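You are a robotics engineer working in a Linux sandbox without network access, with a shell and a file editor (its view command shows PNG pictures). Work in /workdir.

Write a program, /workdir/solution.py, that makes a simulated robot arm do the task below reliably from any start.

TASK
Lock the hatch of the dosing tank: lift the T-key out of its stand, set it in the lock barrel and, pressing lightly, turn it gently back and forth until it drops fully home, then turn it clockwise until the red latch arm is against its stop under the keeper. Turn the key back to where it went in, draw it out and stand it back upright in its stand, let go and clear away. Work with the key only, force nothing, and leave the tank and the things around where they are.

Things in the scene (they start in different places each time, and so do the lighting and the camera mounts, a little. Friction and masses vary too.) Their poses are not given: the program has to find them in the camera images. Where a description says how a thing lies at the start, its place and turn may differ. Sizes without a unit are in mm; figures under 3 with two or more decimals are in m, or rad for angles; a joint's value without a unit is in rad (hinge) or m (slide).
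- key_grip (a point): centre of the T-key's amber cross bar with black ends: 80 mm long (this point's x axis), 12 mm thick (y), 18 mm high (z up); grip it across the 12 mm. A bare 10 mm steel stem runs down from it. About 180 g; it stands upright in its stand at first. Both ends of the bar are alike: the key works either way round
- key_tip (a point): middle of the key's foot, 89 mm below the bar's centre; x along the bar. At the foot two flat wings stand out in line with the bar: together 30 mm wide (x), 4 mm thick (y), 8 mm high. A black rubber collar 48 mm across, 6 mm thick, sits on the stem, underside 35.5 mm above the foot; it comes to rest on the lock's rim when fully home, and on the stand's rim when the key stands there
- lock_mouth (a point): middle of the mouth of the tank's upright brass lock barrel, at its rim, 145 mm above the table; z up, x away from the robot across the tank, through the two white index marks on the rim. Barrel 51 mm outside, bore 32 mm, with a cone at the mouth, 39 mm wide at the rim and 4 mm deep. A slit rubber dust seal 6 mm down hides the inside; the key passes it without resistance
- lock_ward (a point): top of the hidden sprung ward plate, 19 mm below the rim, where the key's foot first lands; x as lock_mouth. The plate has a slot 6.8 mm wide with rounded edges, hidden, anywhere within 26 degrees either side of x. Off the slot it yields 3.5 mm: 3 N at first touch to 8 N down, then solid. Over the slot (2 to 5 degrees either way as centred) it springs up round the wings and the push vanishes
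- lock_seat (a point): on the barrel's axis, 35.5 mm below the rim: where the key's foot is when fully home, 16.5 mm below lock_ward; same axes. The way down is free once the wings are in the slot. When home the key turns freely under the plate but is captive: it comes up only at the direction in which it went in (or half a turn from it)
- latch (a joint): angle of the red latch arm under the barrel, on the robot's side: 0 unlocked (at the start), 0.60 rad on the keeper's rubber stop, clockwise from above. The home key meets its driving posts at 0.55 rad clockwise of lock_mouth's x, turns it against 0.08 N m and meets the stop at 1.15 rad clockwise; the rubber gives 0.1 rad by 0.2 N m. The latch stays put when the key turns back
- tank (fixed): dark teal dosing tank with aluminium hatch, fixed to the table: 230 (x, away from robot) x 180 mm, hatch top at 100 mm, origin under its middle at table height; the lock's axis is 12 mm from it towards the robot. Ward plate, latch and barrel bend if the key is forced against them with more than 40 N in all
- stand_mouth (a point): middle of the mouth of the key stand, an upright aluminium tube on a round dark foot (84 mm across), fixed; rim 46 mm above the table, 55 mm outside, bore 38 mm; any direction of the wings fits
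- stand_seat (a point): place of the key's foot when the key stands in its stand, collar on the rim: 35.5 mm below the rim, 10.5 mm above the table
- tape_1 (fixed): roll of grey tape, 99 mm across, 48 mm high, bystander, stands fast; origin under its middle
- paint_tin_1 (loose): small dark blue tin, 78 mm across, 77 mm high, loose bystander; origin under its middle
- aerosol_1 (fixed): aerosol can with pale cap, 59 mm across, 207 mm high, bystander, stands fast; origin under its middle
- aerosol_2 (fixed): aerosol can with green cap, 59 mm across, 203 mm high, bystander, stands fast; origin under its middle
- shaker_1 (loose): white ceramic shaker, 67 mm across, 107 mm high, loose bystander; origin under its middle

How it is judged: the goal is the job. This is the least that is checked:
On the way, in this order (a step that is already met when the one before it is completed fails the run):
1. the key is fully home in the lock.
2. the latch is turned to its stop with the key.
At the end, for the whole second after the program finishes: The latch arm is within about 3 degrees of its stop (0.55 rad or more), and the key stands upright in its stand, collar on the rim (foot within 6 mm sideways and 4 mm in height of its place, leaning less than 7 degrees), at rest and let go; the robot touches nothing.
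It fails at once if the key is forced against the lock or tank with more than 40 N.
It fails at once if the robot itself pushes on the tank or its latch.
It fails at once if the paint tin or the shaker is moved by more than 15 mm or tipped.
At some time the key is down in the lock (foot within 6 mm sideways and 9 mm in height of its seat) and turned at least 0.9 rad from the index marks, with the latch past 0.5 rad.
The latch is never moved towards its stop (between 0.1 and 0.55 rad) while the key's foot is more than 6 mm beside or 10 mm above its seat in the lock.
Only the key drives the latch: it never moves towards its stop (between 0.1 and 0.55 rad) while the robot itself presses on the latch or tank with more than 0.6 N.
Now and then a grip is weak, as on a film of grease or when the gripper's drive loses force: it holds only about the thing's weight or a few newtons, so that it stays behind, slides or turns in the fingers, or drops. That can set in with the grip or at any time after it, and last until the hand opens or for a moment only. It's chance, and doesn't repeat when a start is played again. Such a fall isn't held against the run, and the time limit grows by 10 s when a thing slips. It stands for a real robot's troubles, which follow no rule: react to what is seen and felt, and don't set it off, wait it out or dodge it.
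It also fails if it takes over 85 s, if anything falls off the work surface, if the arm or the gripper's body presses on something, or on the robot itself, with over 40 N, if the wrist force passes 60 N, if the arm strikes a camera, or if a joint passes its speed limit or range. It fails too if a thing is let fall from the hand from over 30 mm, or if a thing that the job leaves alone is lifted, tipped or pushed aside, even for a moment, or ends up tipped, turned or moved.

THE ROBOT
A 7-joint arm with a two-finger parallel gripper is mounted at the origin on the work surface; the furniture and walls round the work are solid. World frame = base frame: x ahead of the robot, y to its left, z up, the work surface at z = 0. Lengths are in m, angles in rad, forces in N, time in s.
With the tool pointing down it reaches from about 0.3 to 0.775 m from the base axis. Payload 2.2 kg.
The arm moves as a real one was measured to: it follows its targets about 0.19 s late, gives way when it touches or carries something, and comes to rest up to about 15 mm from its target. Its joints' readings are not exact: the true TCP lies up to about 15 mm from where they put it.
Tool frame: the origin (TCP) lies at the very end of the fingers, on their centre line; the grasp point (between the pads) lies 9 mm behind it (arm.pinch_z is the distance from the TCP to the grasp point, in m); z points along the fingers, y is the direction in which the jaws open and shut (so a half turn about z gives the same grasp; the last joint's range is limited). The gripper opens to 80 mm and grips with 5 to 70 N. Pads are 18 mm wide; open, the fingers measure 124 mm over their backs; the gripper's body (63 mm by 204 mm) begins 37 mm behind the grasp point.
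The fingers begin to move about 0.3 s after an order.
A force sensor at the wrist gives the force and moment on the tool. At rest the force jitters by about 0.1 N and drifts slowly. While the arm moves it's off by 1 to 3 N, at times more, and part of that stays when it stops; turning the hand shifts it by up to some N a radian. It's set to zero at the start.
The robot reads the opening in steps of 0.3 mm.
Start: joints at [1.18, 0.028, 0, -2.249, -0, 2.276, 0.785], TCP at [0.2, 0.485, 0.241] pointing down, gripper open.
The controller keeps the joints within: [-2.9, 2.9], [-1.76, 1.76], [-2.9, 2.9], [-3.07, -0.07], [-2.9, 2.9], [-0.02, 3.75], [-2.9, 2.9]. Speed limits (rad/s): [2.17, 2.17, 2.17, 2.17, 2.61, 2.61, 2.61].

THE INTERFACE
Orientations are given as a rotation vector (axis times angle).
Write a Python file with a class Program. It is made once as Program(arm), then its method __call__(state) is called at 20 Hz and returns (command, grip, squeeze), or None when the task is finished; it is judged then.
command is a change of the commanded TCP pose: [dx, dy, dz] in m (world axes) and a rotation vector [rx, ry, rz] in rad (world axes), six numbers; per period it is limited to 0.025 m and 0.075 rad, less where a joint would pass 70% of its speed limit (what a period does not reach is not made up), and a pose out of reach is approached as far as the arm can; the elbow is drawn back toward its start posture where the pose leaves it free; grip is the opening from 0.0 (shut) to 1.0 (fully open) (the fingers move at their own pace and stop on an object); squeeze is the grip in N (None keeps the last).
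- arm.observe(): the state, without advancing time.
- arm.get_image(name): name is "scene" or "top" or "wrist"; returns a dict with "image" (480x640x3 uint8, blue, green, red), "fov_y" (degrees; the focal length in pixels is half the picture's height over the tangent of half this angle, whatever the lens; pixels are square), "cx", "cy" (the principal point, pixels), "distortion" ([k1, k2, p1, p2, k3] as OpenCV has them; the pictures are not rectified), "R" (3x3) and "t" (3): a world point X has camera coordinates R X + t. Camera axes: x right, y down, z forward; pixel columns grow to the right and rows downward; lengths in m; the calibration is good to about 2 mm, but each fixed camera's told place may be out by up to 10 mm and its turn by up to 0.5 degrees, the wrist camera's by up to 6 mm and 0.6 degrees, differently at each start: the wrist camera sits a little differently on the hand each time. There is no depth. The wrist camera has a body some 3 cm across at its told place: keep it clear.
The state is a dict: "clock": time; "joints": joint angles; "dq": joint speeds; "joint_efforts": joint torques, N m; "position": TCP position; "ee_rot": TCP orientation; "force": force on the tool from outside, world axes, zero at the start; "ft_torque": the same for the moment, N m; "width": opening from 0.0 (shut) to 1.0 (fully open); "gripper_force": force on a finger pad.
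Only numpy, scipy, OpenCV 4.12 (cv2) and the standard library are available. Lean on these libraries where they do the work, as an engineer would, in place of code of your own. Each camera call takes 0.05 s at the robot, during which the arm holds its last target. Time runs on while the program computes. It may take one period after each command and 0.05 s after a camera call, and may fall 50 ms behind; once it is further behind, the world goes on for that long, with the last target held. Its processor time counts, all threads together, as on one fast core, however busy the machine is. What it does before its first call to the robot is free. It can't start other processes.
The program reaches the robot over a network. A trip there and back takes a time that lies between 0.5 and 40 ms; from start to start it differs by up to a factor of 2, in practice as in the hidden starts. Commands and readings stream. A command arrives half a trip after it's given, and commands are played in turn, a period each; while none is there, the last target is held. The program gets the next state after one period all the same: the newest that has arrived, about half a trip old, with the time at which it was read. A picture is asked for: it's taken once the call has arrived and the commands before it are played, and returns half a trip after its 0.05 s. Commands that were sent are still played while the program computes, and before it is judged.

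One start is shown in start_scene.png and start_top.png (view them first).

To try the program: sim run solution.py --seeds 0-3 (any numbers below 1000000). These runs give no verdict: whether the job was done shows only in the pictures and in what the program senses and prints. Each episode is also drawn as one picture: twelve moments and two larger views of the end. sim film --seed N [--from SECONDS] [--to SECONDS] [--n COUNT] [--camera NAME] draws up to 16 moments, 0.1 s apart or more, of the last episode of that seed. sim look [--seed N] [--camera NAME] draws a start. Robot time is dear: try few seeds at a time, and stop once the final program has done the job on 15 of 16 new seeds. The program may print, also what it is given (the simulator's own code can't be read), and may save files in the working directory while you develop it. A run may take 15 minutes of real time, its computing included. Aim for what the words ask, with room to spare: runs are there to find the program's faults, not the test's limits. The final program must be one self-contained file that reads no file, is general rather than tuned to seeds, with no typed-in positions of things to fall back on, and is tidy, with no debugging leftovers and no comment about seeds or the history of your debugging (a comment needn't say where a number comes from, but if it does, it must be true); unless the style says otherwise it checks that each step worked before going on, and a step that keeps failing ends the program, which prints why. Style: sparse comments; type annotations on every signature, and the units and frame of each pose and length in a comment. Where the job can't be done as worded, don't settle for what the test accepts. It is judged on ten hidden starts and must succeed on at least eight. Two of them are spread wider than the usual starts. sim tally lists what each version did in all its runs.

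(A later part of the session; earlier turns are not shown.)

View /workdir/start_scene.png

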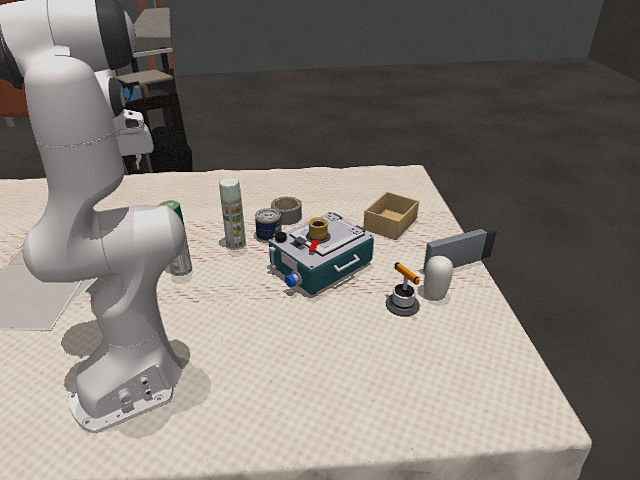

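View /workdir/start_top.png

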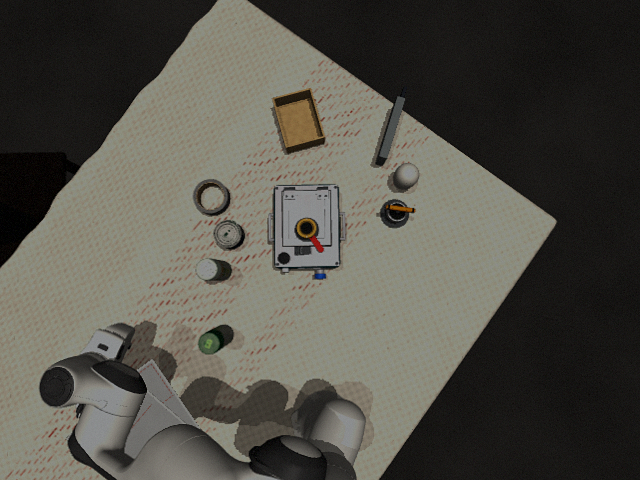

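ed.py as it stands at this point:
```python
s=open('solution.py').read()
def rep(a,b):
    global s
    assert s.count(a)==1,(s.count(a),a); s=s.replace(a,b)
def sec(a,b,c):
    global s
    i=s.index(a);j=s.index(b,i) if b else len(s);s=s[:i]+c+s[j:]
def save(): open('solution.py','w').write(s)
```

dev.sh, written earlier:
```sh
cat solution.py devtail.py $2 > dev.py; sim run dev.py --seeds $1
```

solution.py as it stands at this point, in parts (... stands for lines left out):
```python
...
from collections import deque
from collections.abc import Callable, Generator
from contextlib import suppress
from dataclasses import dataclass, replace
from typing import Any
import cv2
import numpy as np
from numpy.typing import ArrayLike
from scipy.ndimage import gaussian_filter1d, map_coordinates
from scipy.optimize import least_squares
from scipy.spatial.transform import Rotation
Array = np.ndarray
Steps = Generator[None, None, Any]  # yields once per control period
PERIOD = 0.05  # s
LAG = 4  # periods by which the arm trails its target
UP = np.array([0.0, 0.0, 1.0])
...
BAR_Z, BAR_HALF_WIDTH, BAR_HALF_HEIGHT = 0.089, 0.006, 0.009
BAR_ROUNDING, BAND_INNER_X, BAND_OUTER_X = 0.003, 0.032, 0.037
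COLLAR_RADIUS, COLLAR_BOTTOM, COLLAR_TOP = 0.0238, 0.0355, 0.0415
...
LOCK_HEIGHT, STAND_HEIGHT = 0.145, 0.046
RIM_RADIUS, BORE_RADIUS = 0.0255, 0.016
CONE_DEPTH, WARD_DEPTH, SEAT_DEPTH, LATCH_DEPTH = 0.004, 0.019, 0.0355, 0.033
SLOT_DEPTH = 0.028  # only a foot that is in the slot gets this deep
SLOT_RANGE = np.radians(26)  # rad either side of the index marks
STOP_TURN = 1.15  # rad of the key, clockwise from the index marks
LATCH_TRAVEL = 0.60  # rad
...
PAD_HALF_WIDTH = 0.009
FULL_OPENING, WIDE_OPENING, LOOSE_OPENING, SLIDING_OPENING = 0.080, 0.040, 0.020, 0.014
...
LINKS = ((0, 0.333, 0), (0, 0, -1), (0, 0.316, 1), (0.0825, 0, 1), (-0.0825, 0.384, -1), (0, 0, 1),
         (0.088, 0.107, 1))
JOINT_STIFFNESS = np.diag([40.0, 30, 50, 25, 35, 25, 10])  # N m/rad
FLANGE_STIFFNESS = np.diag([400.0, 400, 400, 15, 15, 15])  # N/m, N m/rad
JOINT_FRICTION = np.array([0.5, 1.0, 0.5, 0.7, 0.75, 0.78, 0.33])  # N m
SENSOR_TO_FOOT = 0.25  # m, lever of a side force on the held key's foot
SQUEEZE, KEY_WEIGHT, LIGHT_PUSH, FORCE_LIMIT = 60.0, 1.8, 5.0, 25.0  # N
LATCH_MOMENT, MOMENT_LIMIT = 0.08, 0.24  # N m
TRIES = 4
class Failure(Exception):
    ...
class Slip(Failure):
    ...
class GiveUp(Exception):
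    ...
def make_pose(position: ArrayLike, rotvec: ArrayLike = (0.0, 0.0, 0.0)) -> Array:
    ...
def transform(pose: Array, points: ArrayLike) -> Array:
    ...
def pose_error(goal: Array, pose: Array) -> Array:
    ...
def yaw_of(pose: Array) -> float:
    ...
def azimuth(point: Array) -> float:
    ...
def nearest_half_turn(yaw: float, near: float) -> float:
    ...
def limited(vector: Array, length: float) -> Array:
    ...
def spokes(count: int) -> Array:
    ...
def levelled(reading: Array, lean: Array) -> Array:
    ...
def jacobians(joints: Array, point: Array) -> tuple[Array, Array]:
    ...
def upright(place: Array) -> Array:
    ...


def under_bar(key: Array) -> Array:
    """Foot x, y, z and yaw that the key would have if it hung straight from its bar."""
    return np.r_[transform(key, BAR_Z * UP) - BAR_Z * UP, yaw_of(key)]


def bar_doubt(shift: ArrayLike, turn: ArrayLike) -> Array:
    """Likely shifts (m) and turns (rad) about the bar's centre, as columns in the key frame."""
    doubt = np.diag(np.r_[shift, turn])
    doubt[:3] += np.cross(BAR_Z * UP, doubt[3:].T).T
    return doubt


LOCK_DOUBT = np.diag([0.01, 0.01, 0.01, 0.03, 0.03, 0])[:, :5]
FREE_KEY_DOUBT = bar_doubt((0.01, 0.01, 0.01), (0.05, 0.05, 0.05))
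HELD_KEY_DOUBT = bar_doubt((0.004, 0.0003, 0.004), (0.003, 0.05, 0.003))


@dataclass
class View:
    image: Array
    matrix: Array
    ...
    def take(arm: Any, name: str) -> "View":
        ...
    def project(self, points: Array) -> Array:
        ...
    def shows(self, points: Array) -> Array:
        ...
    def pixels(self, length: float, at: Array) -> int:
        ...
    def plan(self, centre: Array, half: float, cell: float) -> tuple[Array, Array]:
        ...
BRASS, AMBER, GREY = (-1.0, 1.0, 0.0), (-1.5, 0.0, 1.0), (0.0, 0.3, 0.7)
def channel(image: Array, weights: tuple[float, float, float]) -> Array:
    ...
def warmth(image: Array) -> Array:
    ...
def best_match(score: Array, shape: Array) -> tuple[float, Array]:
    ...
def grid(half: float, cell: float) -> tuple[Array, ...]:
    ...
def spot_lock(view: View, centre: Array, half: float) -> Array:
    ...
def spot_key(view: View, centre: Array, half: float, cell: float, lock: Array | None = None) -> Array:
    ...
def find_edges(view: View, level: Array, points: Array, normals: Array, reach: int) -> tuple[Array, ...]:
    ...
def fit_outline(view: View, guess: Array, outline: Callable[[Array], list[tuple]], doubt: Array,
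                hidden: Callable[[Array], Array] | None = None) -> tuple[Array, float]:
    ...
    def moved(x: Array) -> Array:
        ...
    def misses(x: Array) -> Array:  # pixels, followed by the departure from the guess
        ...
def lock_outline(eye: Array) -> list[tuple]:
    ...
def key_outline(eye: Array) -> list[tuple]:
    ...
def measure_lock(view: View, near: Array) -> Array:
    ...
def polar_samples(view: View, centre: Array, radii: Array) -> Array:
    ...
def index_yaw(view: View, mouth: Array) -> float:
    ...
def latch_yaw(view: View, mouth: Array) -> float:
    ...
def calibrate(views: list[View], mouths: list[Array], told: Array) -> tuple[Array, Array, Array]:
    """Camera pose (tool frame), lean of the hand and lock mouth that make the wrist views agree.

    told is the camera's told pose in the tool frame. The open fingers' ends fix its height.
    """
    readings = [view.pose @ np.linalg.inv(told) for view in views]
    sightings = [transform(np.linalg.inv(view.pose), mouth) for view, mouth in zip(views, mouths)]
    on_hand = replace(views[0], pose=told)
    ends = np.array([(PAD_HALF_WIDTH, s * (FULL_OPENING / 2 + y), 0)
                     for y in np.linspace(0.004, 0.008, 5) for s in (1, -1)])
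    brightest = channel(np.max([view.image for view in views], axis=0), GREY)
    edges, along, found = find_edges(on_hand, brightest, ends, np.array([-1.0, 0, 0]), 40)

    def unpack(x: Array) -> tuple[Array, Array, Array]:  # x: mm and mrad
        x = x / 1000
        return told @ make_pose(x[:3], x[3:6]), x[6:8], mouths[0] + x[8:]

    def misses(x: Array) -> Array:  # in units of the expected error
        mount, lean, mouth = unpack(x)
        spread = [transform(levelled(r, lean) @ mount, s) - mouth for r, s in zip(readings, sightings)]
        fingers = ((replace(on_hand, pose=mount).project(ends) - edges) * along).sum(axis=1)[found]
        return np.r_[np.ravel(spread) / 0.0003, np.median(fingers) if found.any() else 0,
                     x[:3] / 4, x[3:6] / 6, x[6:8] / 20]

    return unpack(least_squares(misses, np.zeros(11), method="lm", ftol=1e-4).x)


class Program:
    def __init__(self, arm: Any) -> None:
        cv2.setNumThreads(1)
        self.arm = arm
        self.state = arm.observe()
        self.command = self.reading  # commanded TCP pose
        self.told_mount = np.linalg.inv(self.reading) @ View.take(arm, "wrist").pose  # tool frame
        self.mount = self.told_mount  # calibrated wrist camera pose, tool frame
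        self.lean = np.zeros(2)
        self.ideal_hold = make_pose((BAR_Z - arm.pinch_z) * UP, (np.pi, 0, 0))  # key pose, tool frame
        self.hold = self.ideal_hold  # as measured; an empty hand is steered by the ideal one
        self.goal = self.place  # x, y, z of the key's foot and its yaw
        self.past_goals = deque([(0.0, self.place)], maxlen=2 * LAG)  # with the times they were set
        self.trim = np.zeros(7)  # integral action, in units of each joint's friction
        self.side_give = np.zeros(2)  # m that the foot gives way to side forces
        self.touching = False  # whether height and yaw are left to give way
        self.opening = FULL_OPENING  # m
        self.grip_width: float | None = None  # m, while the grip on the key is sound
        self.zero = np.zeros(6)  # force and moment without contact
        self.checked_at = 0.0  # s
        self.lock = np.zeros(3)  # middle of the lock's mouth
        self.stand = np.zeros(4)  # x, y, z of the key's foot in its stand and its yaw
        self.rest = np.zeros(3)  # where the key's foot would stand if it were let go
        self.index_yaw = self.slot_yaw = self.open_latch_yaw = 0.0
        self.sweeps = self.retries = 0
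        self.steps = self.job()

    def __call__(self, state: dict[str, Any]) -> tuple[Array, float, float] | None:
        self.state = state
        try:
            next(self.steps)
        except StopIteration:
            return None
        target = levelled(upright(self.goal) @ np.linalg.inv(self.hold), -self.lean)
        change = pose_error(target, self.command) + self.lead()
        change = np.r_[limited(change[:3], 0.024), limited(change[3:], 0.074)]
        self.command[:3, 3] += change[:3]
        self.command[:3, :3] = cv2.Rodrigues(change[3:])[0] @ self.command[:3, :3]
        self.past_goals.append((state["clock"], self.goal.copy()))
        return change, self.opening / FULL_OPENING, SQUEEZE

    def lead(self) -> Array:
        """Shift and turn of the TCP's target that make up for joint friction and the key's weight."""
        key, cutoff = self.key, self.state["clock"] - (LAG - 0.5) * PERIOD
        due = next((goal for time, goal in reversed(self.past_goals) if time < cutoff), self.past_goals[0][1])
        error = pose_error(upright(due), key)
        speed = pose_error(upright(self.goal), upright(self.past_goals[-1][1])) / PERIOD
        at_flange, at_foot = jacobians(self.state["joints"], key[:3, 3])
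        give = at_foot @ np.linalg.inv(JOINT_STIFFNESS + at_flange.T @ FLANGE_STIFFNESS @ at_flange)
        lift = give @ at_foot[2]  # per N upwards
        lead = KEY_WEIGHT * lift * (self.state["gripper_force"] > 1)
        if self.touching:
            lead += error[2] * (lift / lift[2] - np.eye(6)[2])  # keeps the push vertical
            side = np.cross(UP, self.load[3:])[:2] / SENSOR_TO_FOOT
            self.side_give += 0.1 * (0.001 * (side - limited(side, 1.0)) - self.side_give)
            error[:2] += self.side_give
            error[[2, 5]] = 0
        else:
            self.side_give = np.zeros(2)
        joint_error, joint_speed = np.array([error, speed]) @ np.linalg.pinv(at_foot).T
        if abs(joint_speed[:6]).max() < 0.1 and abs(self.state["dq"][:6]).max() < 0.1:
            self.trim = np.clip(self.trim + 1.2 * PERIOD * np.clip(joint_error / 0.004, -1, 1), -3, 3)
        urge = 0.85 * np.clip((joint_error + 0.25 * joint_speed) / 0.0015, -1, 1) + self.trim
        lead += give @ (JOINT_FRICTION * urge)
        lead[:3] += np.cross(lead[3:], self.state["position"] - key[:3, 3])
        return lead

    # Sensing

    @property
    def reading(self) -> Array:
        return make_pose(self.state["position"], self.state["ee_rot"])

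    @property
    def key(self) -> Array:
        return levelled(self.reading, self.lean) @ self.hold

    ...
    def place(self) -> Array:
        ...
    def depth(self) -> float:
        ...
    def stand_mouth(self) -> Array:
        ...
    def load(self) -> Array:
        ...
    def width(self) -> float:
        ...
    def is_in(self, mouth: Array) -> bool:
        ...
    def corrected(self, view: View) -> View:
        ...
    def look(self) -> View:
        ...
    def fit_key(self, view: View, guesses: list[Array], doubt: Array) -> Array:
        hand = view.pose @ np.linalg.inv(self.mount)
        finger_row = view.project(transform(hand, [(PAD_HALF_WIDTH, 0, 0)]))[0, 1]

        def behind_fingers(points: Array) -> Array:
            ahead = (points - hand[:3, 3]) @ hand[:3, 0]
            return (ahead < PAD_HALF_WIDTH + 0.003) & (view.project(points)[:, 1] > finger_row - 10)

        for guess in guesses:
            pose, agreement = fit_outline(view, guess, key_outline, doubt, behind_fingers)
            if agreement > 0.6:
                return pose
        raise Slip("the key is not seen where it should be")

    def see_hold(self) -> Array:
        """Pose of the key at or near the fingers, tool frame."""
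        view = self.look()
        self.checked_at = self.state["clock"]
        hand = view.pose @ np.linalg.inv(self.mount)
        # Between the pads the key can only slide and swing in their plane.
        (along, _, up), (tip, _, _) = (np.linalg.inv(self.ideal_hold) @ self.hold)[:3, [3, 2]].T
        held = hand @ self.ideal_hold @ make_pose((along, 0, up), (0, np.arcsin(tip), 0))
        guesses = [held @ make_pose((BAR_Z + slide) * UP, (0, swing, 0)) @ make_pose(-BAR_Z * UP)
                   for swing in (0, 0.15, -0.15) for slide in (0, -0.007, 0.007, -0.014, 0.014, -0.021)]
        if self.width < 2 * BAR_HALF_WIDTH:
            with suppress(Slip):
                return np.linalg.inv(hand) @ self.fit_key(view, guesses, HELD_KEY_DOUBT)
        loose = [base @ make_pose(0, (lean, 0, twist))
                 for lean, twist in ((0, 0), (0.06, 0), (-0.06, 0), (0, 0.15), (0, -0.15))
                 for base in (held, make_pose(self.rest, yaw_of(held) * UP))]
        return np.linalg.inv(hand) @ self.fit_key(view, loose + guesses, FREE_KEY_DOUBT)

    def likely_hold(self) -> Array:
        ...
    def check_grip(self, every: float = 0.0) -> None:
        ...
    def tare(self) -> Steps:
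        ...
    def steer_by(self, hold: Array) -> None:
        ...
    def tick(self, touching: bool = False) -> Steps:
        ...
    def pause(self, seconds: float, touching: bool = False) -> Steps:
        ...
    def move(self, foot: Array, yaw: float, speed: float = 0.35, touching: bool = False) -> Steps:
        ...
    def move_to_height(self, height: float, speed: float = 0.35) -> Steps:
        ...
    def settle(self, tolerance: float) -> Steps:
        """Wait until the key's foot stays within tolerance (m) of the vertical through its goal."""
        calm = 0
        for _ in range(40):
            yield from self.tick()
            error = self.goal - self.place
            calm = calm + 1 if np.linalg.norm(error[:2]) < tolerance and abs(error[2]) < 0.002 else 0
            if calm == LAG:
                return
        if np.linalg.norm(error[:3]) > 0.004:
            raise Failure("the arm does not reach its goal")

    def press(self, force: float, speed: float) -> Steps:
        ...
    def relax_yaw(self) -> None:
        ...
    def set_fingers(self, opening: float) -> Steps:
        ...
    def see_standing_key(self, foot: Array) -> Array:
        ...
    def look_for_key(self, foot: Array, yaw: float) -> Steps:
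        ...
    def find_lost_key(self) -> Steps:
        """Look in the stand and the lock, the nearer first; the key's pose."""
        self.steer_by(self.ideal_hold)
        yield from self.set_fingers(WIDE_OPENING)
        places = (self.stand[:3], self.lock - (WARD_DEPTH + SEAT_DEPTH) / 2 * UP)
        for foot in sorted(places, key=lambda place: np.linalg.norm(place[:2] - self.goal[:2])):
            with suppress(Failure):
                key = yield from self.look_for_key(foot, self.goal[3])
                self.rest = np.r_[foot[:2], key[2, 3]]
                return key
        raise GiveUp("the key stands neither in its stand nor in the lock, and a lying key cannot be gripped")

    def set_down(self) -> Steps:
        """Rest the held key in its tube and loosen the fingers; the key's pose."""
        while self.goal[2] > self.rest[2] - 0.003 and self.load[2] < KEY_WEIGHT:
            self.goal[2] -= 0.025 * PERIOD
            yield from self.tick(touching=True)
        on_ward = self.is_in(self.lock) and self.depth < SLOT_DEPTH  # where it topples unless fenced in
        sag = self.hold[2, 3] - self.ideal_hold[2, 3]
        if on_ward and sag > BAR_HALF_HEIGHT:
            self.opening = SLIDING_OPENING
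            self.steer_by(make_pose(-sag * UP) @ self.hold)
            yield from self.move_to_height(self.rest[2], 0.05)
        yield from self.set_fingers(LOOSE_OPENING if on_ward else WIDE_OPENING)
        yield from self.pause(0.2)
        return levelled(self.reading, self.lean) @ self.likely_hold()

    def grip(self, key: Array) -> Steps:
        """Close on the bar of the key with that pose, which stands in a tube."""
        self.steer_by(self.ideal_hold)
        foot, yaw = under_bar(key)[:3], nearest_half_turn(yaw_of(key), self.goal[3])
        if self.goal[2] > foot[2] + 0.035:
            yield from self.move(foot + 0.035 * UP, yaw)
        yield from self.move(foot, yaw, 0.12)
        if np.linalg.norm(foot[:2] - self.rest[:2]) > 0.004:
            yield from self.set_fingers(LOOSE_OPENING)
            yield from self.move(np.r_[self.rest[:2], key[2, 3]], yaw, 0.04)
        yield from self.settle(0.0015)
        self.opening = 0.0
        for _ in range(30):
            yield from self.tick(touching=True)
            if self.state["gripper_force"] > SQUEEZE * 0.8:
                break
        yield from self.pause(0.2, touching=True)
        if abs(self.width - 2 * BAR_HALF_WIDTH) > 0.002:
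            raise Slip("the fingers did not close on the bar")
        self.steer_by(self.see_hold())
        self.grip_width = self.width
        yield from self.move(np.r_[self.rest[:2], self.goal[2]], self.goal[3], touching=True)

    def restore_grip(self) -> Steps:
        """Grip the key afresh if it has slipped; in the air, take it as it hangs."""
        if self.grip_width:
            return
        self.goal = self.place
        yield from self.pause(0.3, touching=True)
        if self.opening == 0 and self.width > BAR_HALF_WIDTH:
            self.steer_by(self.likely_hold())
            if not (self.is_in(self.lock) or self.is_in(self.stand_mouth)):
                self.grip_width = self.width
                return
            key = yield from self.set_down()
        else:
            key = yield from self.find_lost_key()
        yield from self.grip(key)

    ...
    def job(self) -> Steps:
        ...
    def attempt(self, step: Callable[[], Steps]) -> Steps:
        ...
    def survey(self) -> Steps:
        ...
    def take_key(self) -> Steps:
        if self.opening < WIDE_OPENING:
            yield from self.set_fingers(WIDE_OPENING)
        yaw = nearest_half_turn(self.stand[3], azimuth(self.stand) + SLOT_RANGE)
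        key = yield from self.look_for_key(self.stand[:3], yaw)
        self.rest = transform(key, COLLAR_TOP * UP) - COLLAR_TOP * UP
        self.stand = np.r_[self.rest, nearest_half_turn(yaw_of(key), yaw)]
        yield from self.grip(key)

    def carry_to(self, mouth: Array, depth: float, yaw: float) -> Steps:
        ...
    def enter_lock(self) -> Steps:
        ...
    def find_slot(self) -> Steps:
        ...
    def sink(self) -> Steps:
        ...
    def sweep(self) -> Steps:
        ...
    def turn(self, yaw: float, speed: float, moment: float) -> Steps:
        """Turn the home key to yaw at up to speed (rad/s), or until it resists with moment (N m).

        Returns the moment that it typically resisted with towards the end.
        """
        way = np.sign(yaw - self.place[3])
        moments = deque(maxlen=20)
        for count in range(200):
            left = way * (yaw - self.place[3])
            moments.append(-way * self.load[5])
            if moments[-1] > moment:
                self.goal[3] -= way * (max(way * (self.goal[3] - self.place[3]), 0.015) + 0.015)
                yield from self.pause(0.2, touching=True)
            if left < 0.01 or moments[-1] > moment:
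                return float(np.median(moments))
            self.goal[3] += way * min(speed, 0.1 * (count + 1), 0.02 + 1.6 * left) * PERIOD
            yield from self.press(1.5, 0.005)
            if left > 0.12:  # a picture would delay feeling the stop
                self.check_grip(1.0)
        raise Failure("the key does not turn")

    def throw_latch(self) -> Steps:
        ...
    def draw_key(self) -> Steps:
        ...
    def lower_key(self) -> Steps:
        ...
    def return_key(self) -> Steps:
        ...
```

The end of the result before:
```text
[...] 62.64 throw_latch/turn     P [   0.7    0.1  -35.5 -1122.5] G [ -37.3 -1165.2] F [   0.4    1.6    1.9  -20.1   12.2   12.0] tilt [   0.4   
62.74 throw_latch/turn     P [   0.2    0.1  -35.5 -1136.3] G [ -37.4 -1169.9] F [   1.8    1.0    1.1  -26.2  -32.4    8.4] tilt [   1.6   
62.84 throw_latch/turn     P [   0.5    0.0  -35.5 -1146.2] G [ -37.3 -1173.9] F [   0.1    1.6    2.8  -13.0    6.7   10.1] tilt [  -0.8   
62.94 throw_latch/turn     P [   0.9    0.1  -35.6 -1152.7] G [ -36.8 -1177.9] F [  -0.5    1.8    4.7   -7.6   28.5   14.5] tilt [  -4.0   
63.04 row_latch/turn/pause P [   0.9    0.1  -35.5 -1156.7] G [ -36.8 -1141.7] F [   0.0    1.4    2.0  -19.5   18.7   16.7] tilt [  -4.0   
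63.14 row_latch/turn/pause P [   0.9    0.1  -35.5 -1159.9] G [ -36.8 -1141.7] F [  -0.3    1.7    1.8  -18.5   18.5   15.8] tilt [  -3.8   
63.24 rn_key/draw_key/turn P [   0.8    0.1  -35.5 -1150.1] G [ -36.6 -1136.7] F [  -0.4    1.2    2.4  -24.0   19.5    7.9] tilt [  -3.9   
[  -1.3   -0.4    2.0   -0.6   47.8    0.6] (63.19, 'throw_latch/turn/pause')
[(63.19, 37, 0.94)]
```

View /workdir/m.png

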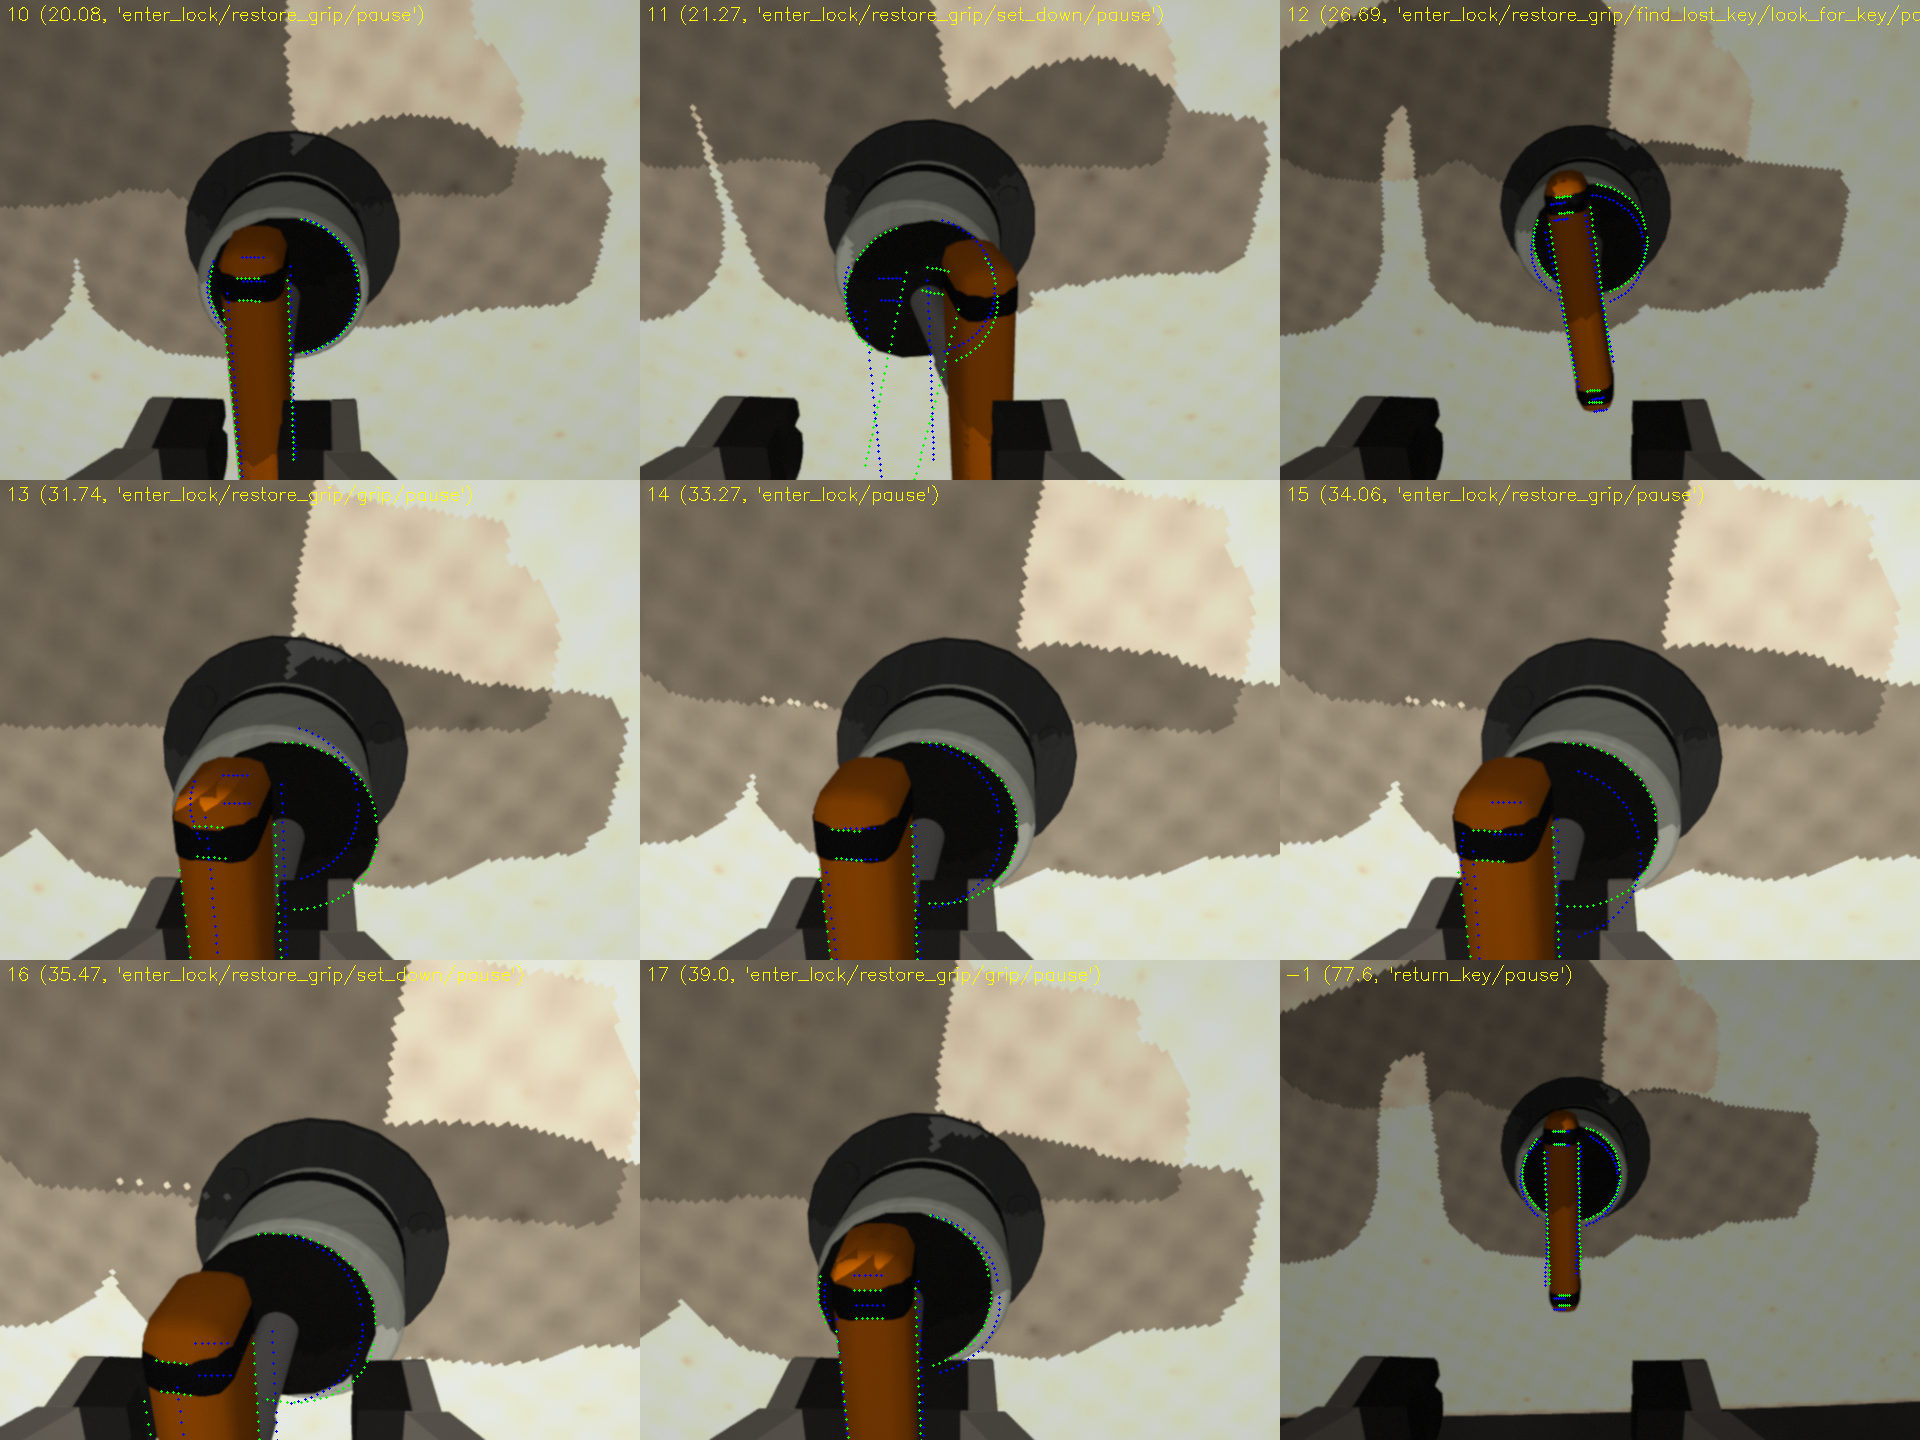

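```bash
cd /workdir; python3 - <<'E'
from ed import *
rep("bar_doubt((0.004, 0.0003, 0.004), (0.003, 0.05, 0.003))","bar_doubt((0.004, 0.0005, 0.004), (0.015, 0.05, 0.003))")
sec("        # Between the pads the key","        guesses = [held @","        held = hand @ self.hold\n")
rep("""            pose, agreement = fit_outline(view, guess, key_outline, doubt, behind_fingers)
            if agreement > 0.6:
                return pose
""","""            pose, agreement = fit_outline(view, guess @ self.skew, key_outline, doubt, behind_fingers)
            if agreement > 0.6:
                return pose @ np.linalg.inv(self.skew)
""")
rep("        self.lean = np.zeros(2)\n","        self.lean = np.zeros(2)  # rad, see levelled\n        self.skew = np.eye(4)  # the key's pose as the camera has it, key frame\n")
rep("""nearest_half_turn(yaw_of(key), yaw)]
        yield from self.grip(key)
""","""nearest_half_turn(yaw_of(key), yaw)]
        yield from self.grip(key, is_upright=True)
""")
rep("def grip(self, key: Array)","def grip(self, key: Array, is_upright: bool = False)")
rep("""        self.steer_by(self.see_hold())
        self.grip_width = self.width
""","""        hold = self.see_hold()
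        if is_upright:  # any pitch that is seen is the camera's error
            pitch = -np.arcsin((levelled(self.reading, self.lean) @ hold)[2, 0])
            error = pitched(COLLAR_TOP, pitch)
            self.skew, hold = error @ self.skew, hold @ np.linalg.inv(error)
        self.steer_by(hold)
        self.grip_width = self.width
""")
rep("def bar_doubt(",'''def pitched(height: float, angle: float) -> Array:
    """A turn about the key's y axis through the stem at that height; key frame."""
    return make_pose(height * UP, (0, angle, 0)) @ make_pose(-height * UP)


def bar_doubt(''')
rep("held @ make_pose((BAR_Z + slide) * UP, (0, swing, 0)) @ make_pose(-BAR_Z * UP)","held @ make_pose(slide * UP) @ pitched(BAR_Z, swing)")
rep("""        if np.linalg.norm(foot[:2] - self.rest[:2]) > 0.004:
            yield from self.set_fingers(LOOSE_OPENING)
            yield from self.move(np.r_[self.rest[:2], key[2, 3]], yaw, 0.04)""","""        if key[2, 2] < np.cos(0.15):  # stand a leaning key up first
            yield from self.set_fingers(LOOSE_OPENING)
            yield from self.move(self.rest, yaw, 0.04)""")
sec("    def set_down","    def grip(",'''    def set_down(self) -> Steps:
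        """Rest the held key in its tube and loosen the fingers; the key's pose."""
        while self.goal[2] > self.rest[2] + 0.001 and self.load[2] < KEY_WEIGHT:
            self.goal[2] -= 0.025 * PERIOD
            yield from self.tick(touching=True)
        if self.is_in(self.lock) and self.lock[2] - self.goal[2] < SLOT_DEPTH:
            # On the ward plate the key topples unless the fingers stay round its bar.
            sag = self.hold[2, 3] - self.ideal_hold[2, 3]
            if sag > BAR_HALF_HEIGHT:
                self.opening = SLIDING_OPENING
                self.steer_by(make_pose(-sag * UP) @ self.hold)
                yield from self.move_to_height(self.rest[2], 0.05)
            yield from self.set_fingers(LOOSE_OPENING)
            yield from self.pause(0.2)
            return levelled(self.reading, self.lean) @ self.likely_hold()
        yield from self.set_fingers(WIDE_OPENING)
        yield from self.pause(0.2)
        with suppress(Slip):
            return levelled(self.reading, self.lean) @ self.see_hold()
        return (yield from self.find_lost_key())

''')
rep("""        self.steer_by(self.ideal_hold)
        yield from self.set_fingers(WIDE_OPENING)
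        places""","""        self.steer_by(self.ideal_hold)
        if self.width > BAR_HALF_WIDTH:
            yield from self.set_fingers(WIDE_OPENING)
        places""")
rep("yield from self.pause(0.3, touching=True)","yield from self.pause(0.5, touching=True)")
rep("-1, 1), -3, 3)","-1, 1), -2, 2)")
rep("""            error = self.goal - self.place
""","""            if self.load[2] > 8:
                raise Failure("the hand has come down on something")
            error = self.goal - self.place
""")
rep("            yield from self.press(1.5, 0.005)\n","            self.goal[2] += 0.2 * (self.rest[2] - 0.001 - self.goal[2])  # the collar barely bears\n            yield from self.tick(touching=True)\n")
rep('''    @property
    def key(self) -> Array:
        return levelled(self.reading, self.lean) @ self.hold''','''    @property
    def hand(self) -> Array:
        return LEV

    @property
    def key(self) -> Array:
        return self.hand @ self.hold''')
import ed; ed.s=ed.s.replace("levelled(self.reading, self.lean)","self.hand").replace("return LEV","return levelled(self.reading, self.lean)")
save()
E
python3 - <<'E'
s=open('/workdir/devtail.py').read()
s=s.replace("            T={}\n","""            S=[l for l in s.log if 'sink' in l['w'] and l['load'][2]<1.2]
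            if S: print('   bore side(tool)',np.mean([Rotation.from_euler('z',-l['place'][3]).apply(np.cross(UP,l['load'][3:]))[:2]/.25 for l in S],0).round(2),'skew %.3f'%s.skew[0,2],'hold',np.median([h[1] for h in s.holds],0).round(1),'dev',abs(np.array([h[1] for h in s.holds])-s.holds[0][1]).max(0).round(1))
            T={}
""")
open('/workdir/devtail.py','w').write(s)
E
sh dev.sh 8 i5.py; sh dev.sh 9-11
```

```text
seed 8: ran (62.17 s, 0.43 s of it while the program computed)
  peaks (forces smoothed over 0.04 s; joint_speed as a share of its limit): {'wrist_N': 4.31, 'joint_speed': 0.53}
  printed:
       latch 3.905
    19.0 s, enter_lock: the grip has lost its force
       INJECT 19.4 enter_lock/restore_grip/pause 0.5
       INJECT 32.7 find_slot/sweep 0.4
    33.0 s, find_slot: the grip has lost its force
       latch 3.303
    The hatch is locked and the key is back in its stand.
    d/r_4738.pkl mount [ 1.7  2.3  4.8  4.5  0.2 -0.2] lean [0.044 0.002] lock [ 0.601 -0.004  0.143] iy 0.11 stand [ 0.425 -0.372  0.005  0.879]
       slot -0.33 sweeps 0 maxturn 1.176 maxload [2.14 2.63 5.64 0.4  0.57 0.24] dz -1.3 minagree 0.00 end [ 2.7  2.  -0.3] [-0.037 -0.025]
       bore side(tool) [-0.28  0.08] skew -0.051 hold [  0.9  -0.8  -1.3 -12.   -4.2   1.5] dev [ 2.5  0.5 12.7 34.2 67.6 13. ]
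       {'survey': 0.1, 'take_key': 10.3, 'enter_lock': 18.5, 'find_slot': 30.5, 'throw_latch': 42.7, 'return_key': 46.0, '': 60.6}
seed 8 drawn, picture: /workdir/pics/film_16_8.png
1 run
seed 9: ran (52.63 s, 0.36 s of it while the program computed)
  peaks (forces smoothed over 0.04 s; joint_speed as a share of its limit): {'wrist_N': 4.08, 'joint_speed': 0.53}
  printed:
       latch 3.896
    25.0 s, find_slot: the key moved in the fingers
       latch 3.299
    40.9 s, return_key: the key moved in the fingers
    The hatch is locked and the key is back in its stand.
    d/r_911.pkl mount [ 0.8 -1.8  5.7  5.5 -6.4  0.6] lean [0.04  0.006] lock [ 0.485 -0.066  0.142] iy 0.11 stand [ 0.384 -0.281  0.005 -0.178]
       slot 0.45 sweeps 0 maxturn 1.182 maxload [2.74 1.64 4.99 0.43 0.62 0.22] dz -1.3 minagree 0.68 end [ 2.8 -0.2 -0.8] [-0.04  -0.014]
       bore side(tool) [-0.03  0.07] skew -0.053 hold [-0.6 -0.2 -0.2  9.2 -5.6  0.2] dev [ 4.9  0.6 18.6 26.1 65.1 12.7]
       {'survey': 0.1, 'take_key': 10.3, 'enter_lock': 16.9, 'find_slot': 24.9, 'throw_latch': 30.2, 'return_key': 35.4, '': 51.1}
seed 10: ran (52.38 s, 0.4 s of it while the program computed)
  peaks (forces smoothed over 0.04 s; joint_speed as a share of its limit): {'wrist_N': 5.48, 'joint_speed': 0.53}
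  printed:
       latch 3.656
       latch 3.05
    The hatch is locked and the key is back in its stand.
    d/r_4558.pkl mount [ 4.2  3.5  1.9 -1.4 -0.9  0.1] lean [0.04  0.006] lock [ 0.495 -0.012  0.141] iy -0.13 stand [ 0.409 -0.208  0.004  1.061]
       slot 0.12 sweeps 0 maxturn 1.181 maxload [3.26 1.31 6.   0.43 0.67 0.17] dz -1.5 minagree 0.61 end [ 1.3  1.9 -0.5] [-0.026 -0.04 ]
       bore side(tool) [-0.18 -0.04] skew -0.056 hold [ 1.  -0.3 -1.   1.9 -3.   1.2] dev [ 3.2  0.2  0.7  6.5 74.7  1.3]
       {'survey': 0.1, 'take_key': 10.1, 'enter_lock': 18.2, 'find_slot': 26.3, 'throw_latch': 31.2, 'return_key': 35.6, '': 50.8}
seed 11: ran (52.55 s, 0.38 s of it while the program computed)
  peaks (forces smoothed over 0.04 s; joint_speed as a share of its limit): {'wrist_N': 4.28, 'joint_speed': 0.53}
  printed:
       latch 3.608
       latch 2.98
    The hatch is locked and the key is back in its stand.
    d/r_8897.pkl mount [ 5.1 -0.7  0.9  9.6  0.3  0.8] lean [0.04  0.006] lock [ 0.57  -0.056  0.142] iy -0.19 stand [ 0.434 -0.304  0.007  0.999]
       slot -0.02 sweeps 0 maxturn 1.171 maxload [3.27 1.59 9.41 0.45 0.69 0.38] dz -2.5 minagree 0.81 end [ 2.   1.  -1.9] [-0.026 -0.031]
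       bore side(tool) [ 0.28 -0.09] skew -0.057 hold [  1.2  -0.4   5.5  -3.1 -13.1   1.1] dev [ 3.4  0.3  4.8  3.1 72.9  0.9]
       {'survey': 0.1, 'take_key': 10.4, 'enter_lock': 18.6, 'find_slot': 26.1, 'throw_latch': 32.0, 'return_key': 35.9, '': 51.0}
seed 9 drawn, picture: /workdir/pics/film_19_9.png
seed 10 drawn, picture: /workdir/pics/film_19_10.png
seed 11 drawn, picture: /workdir/pics/film_19_11.png
3 run
```

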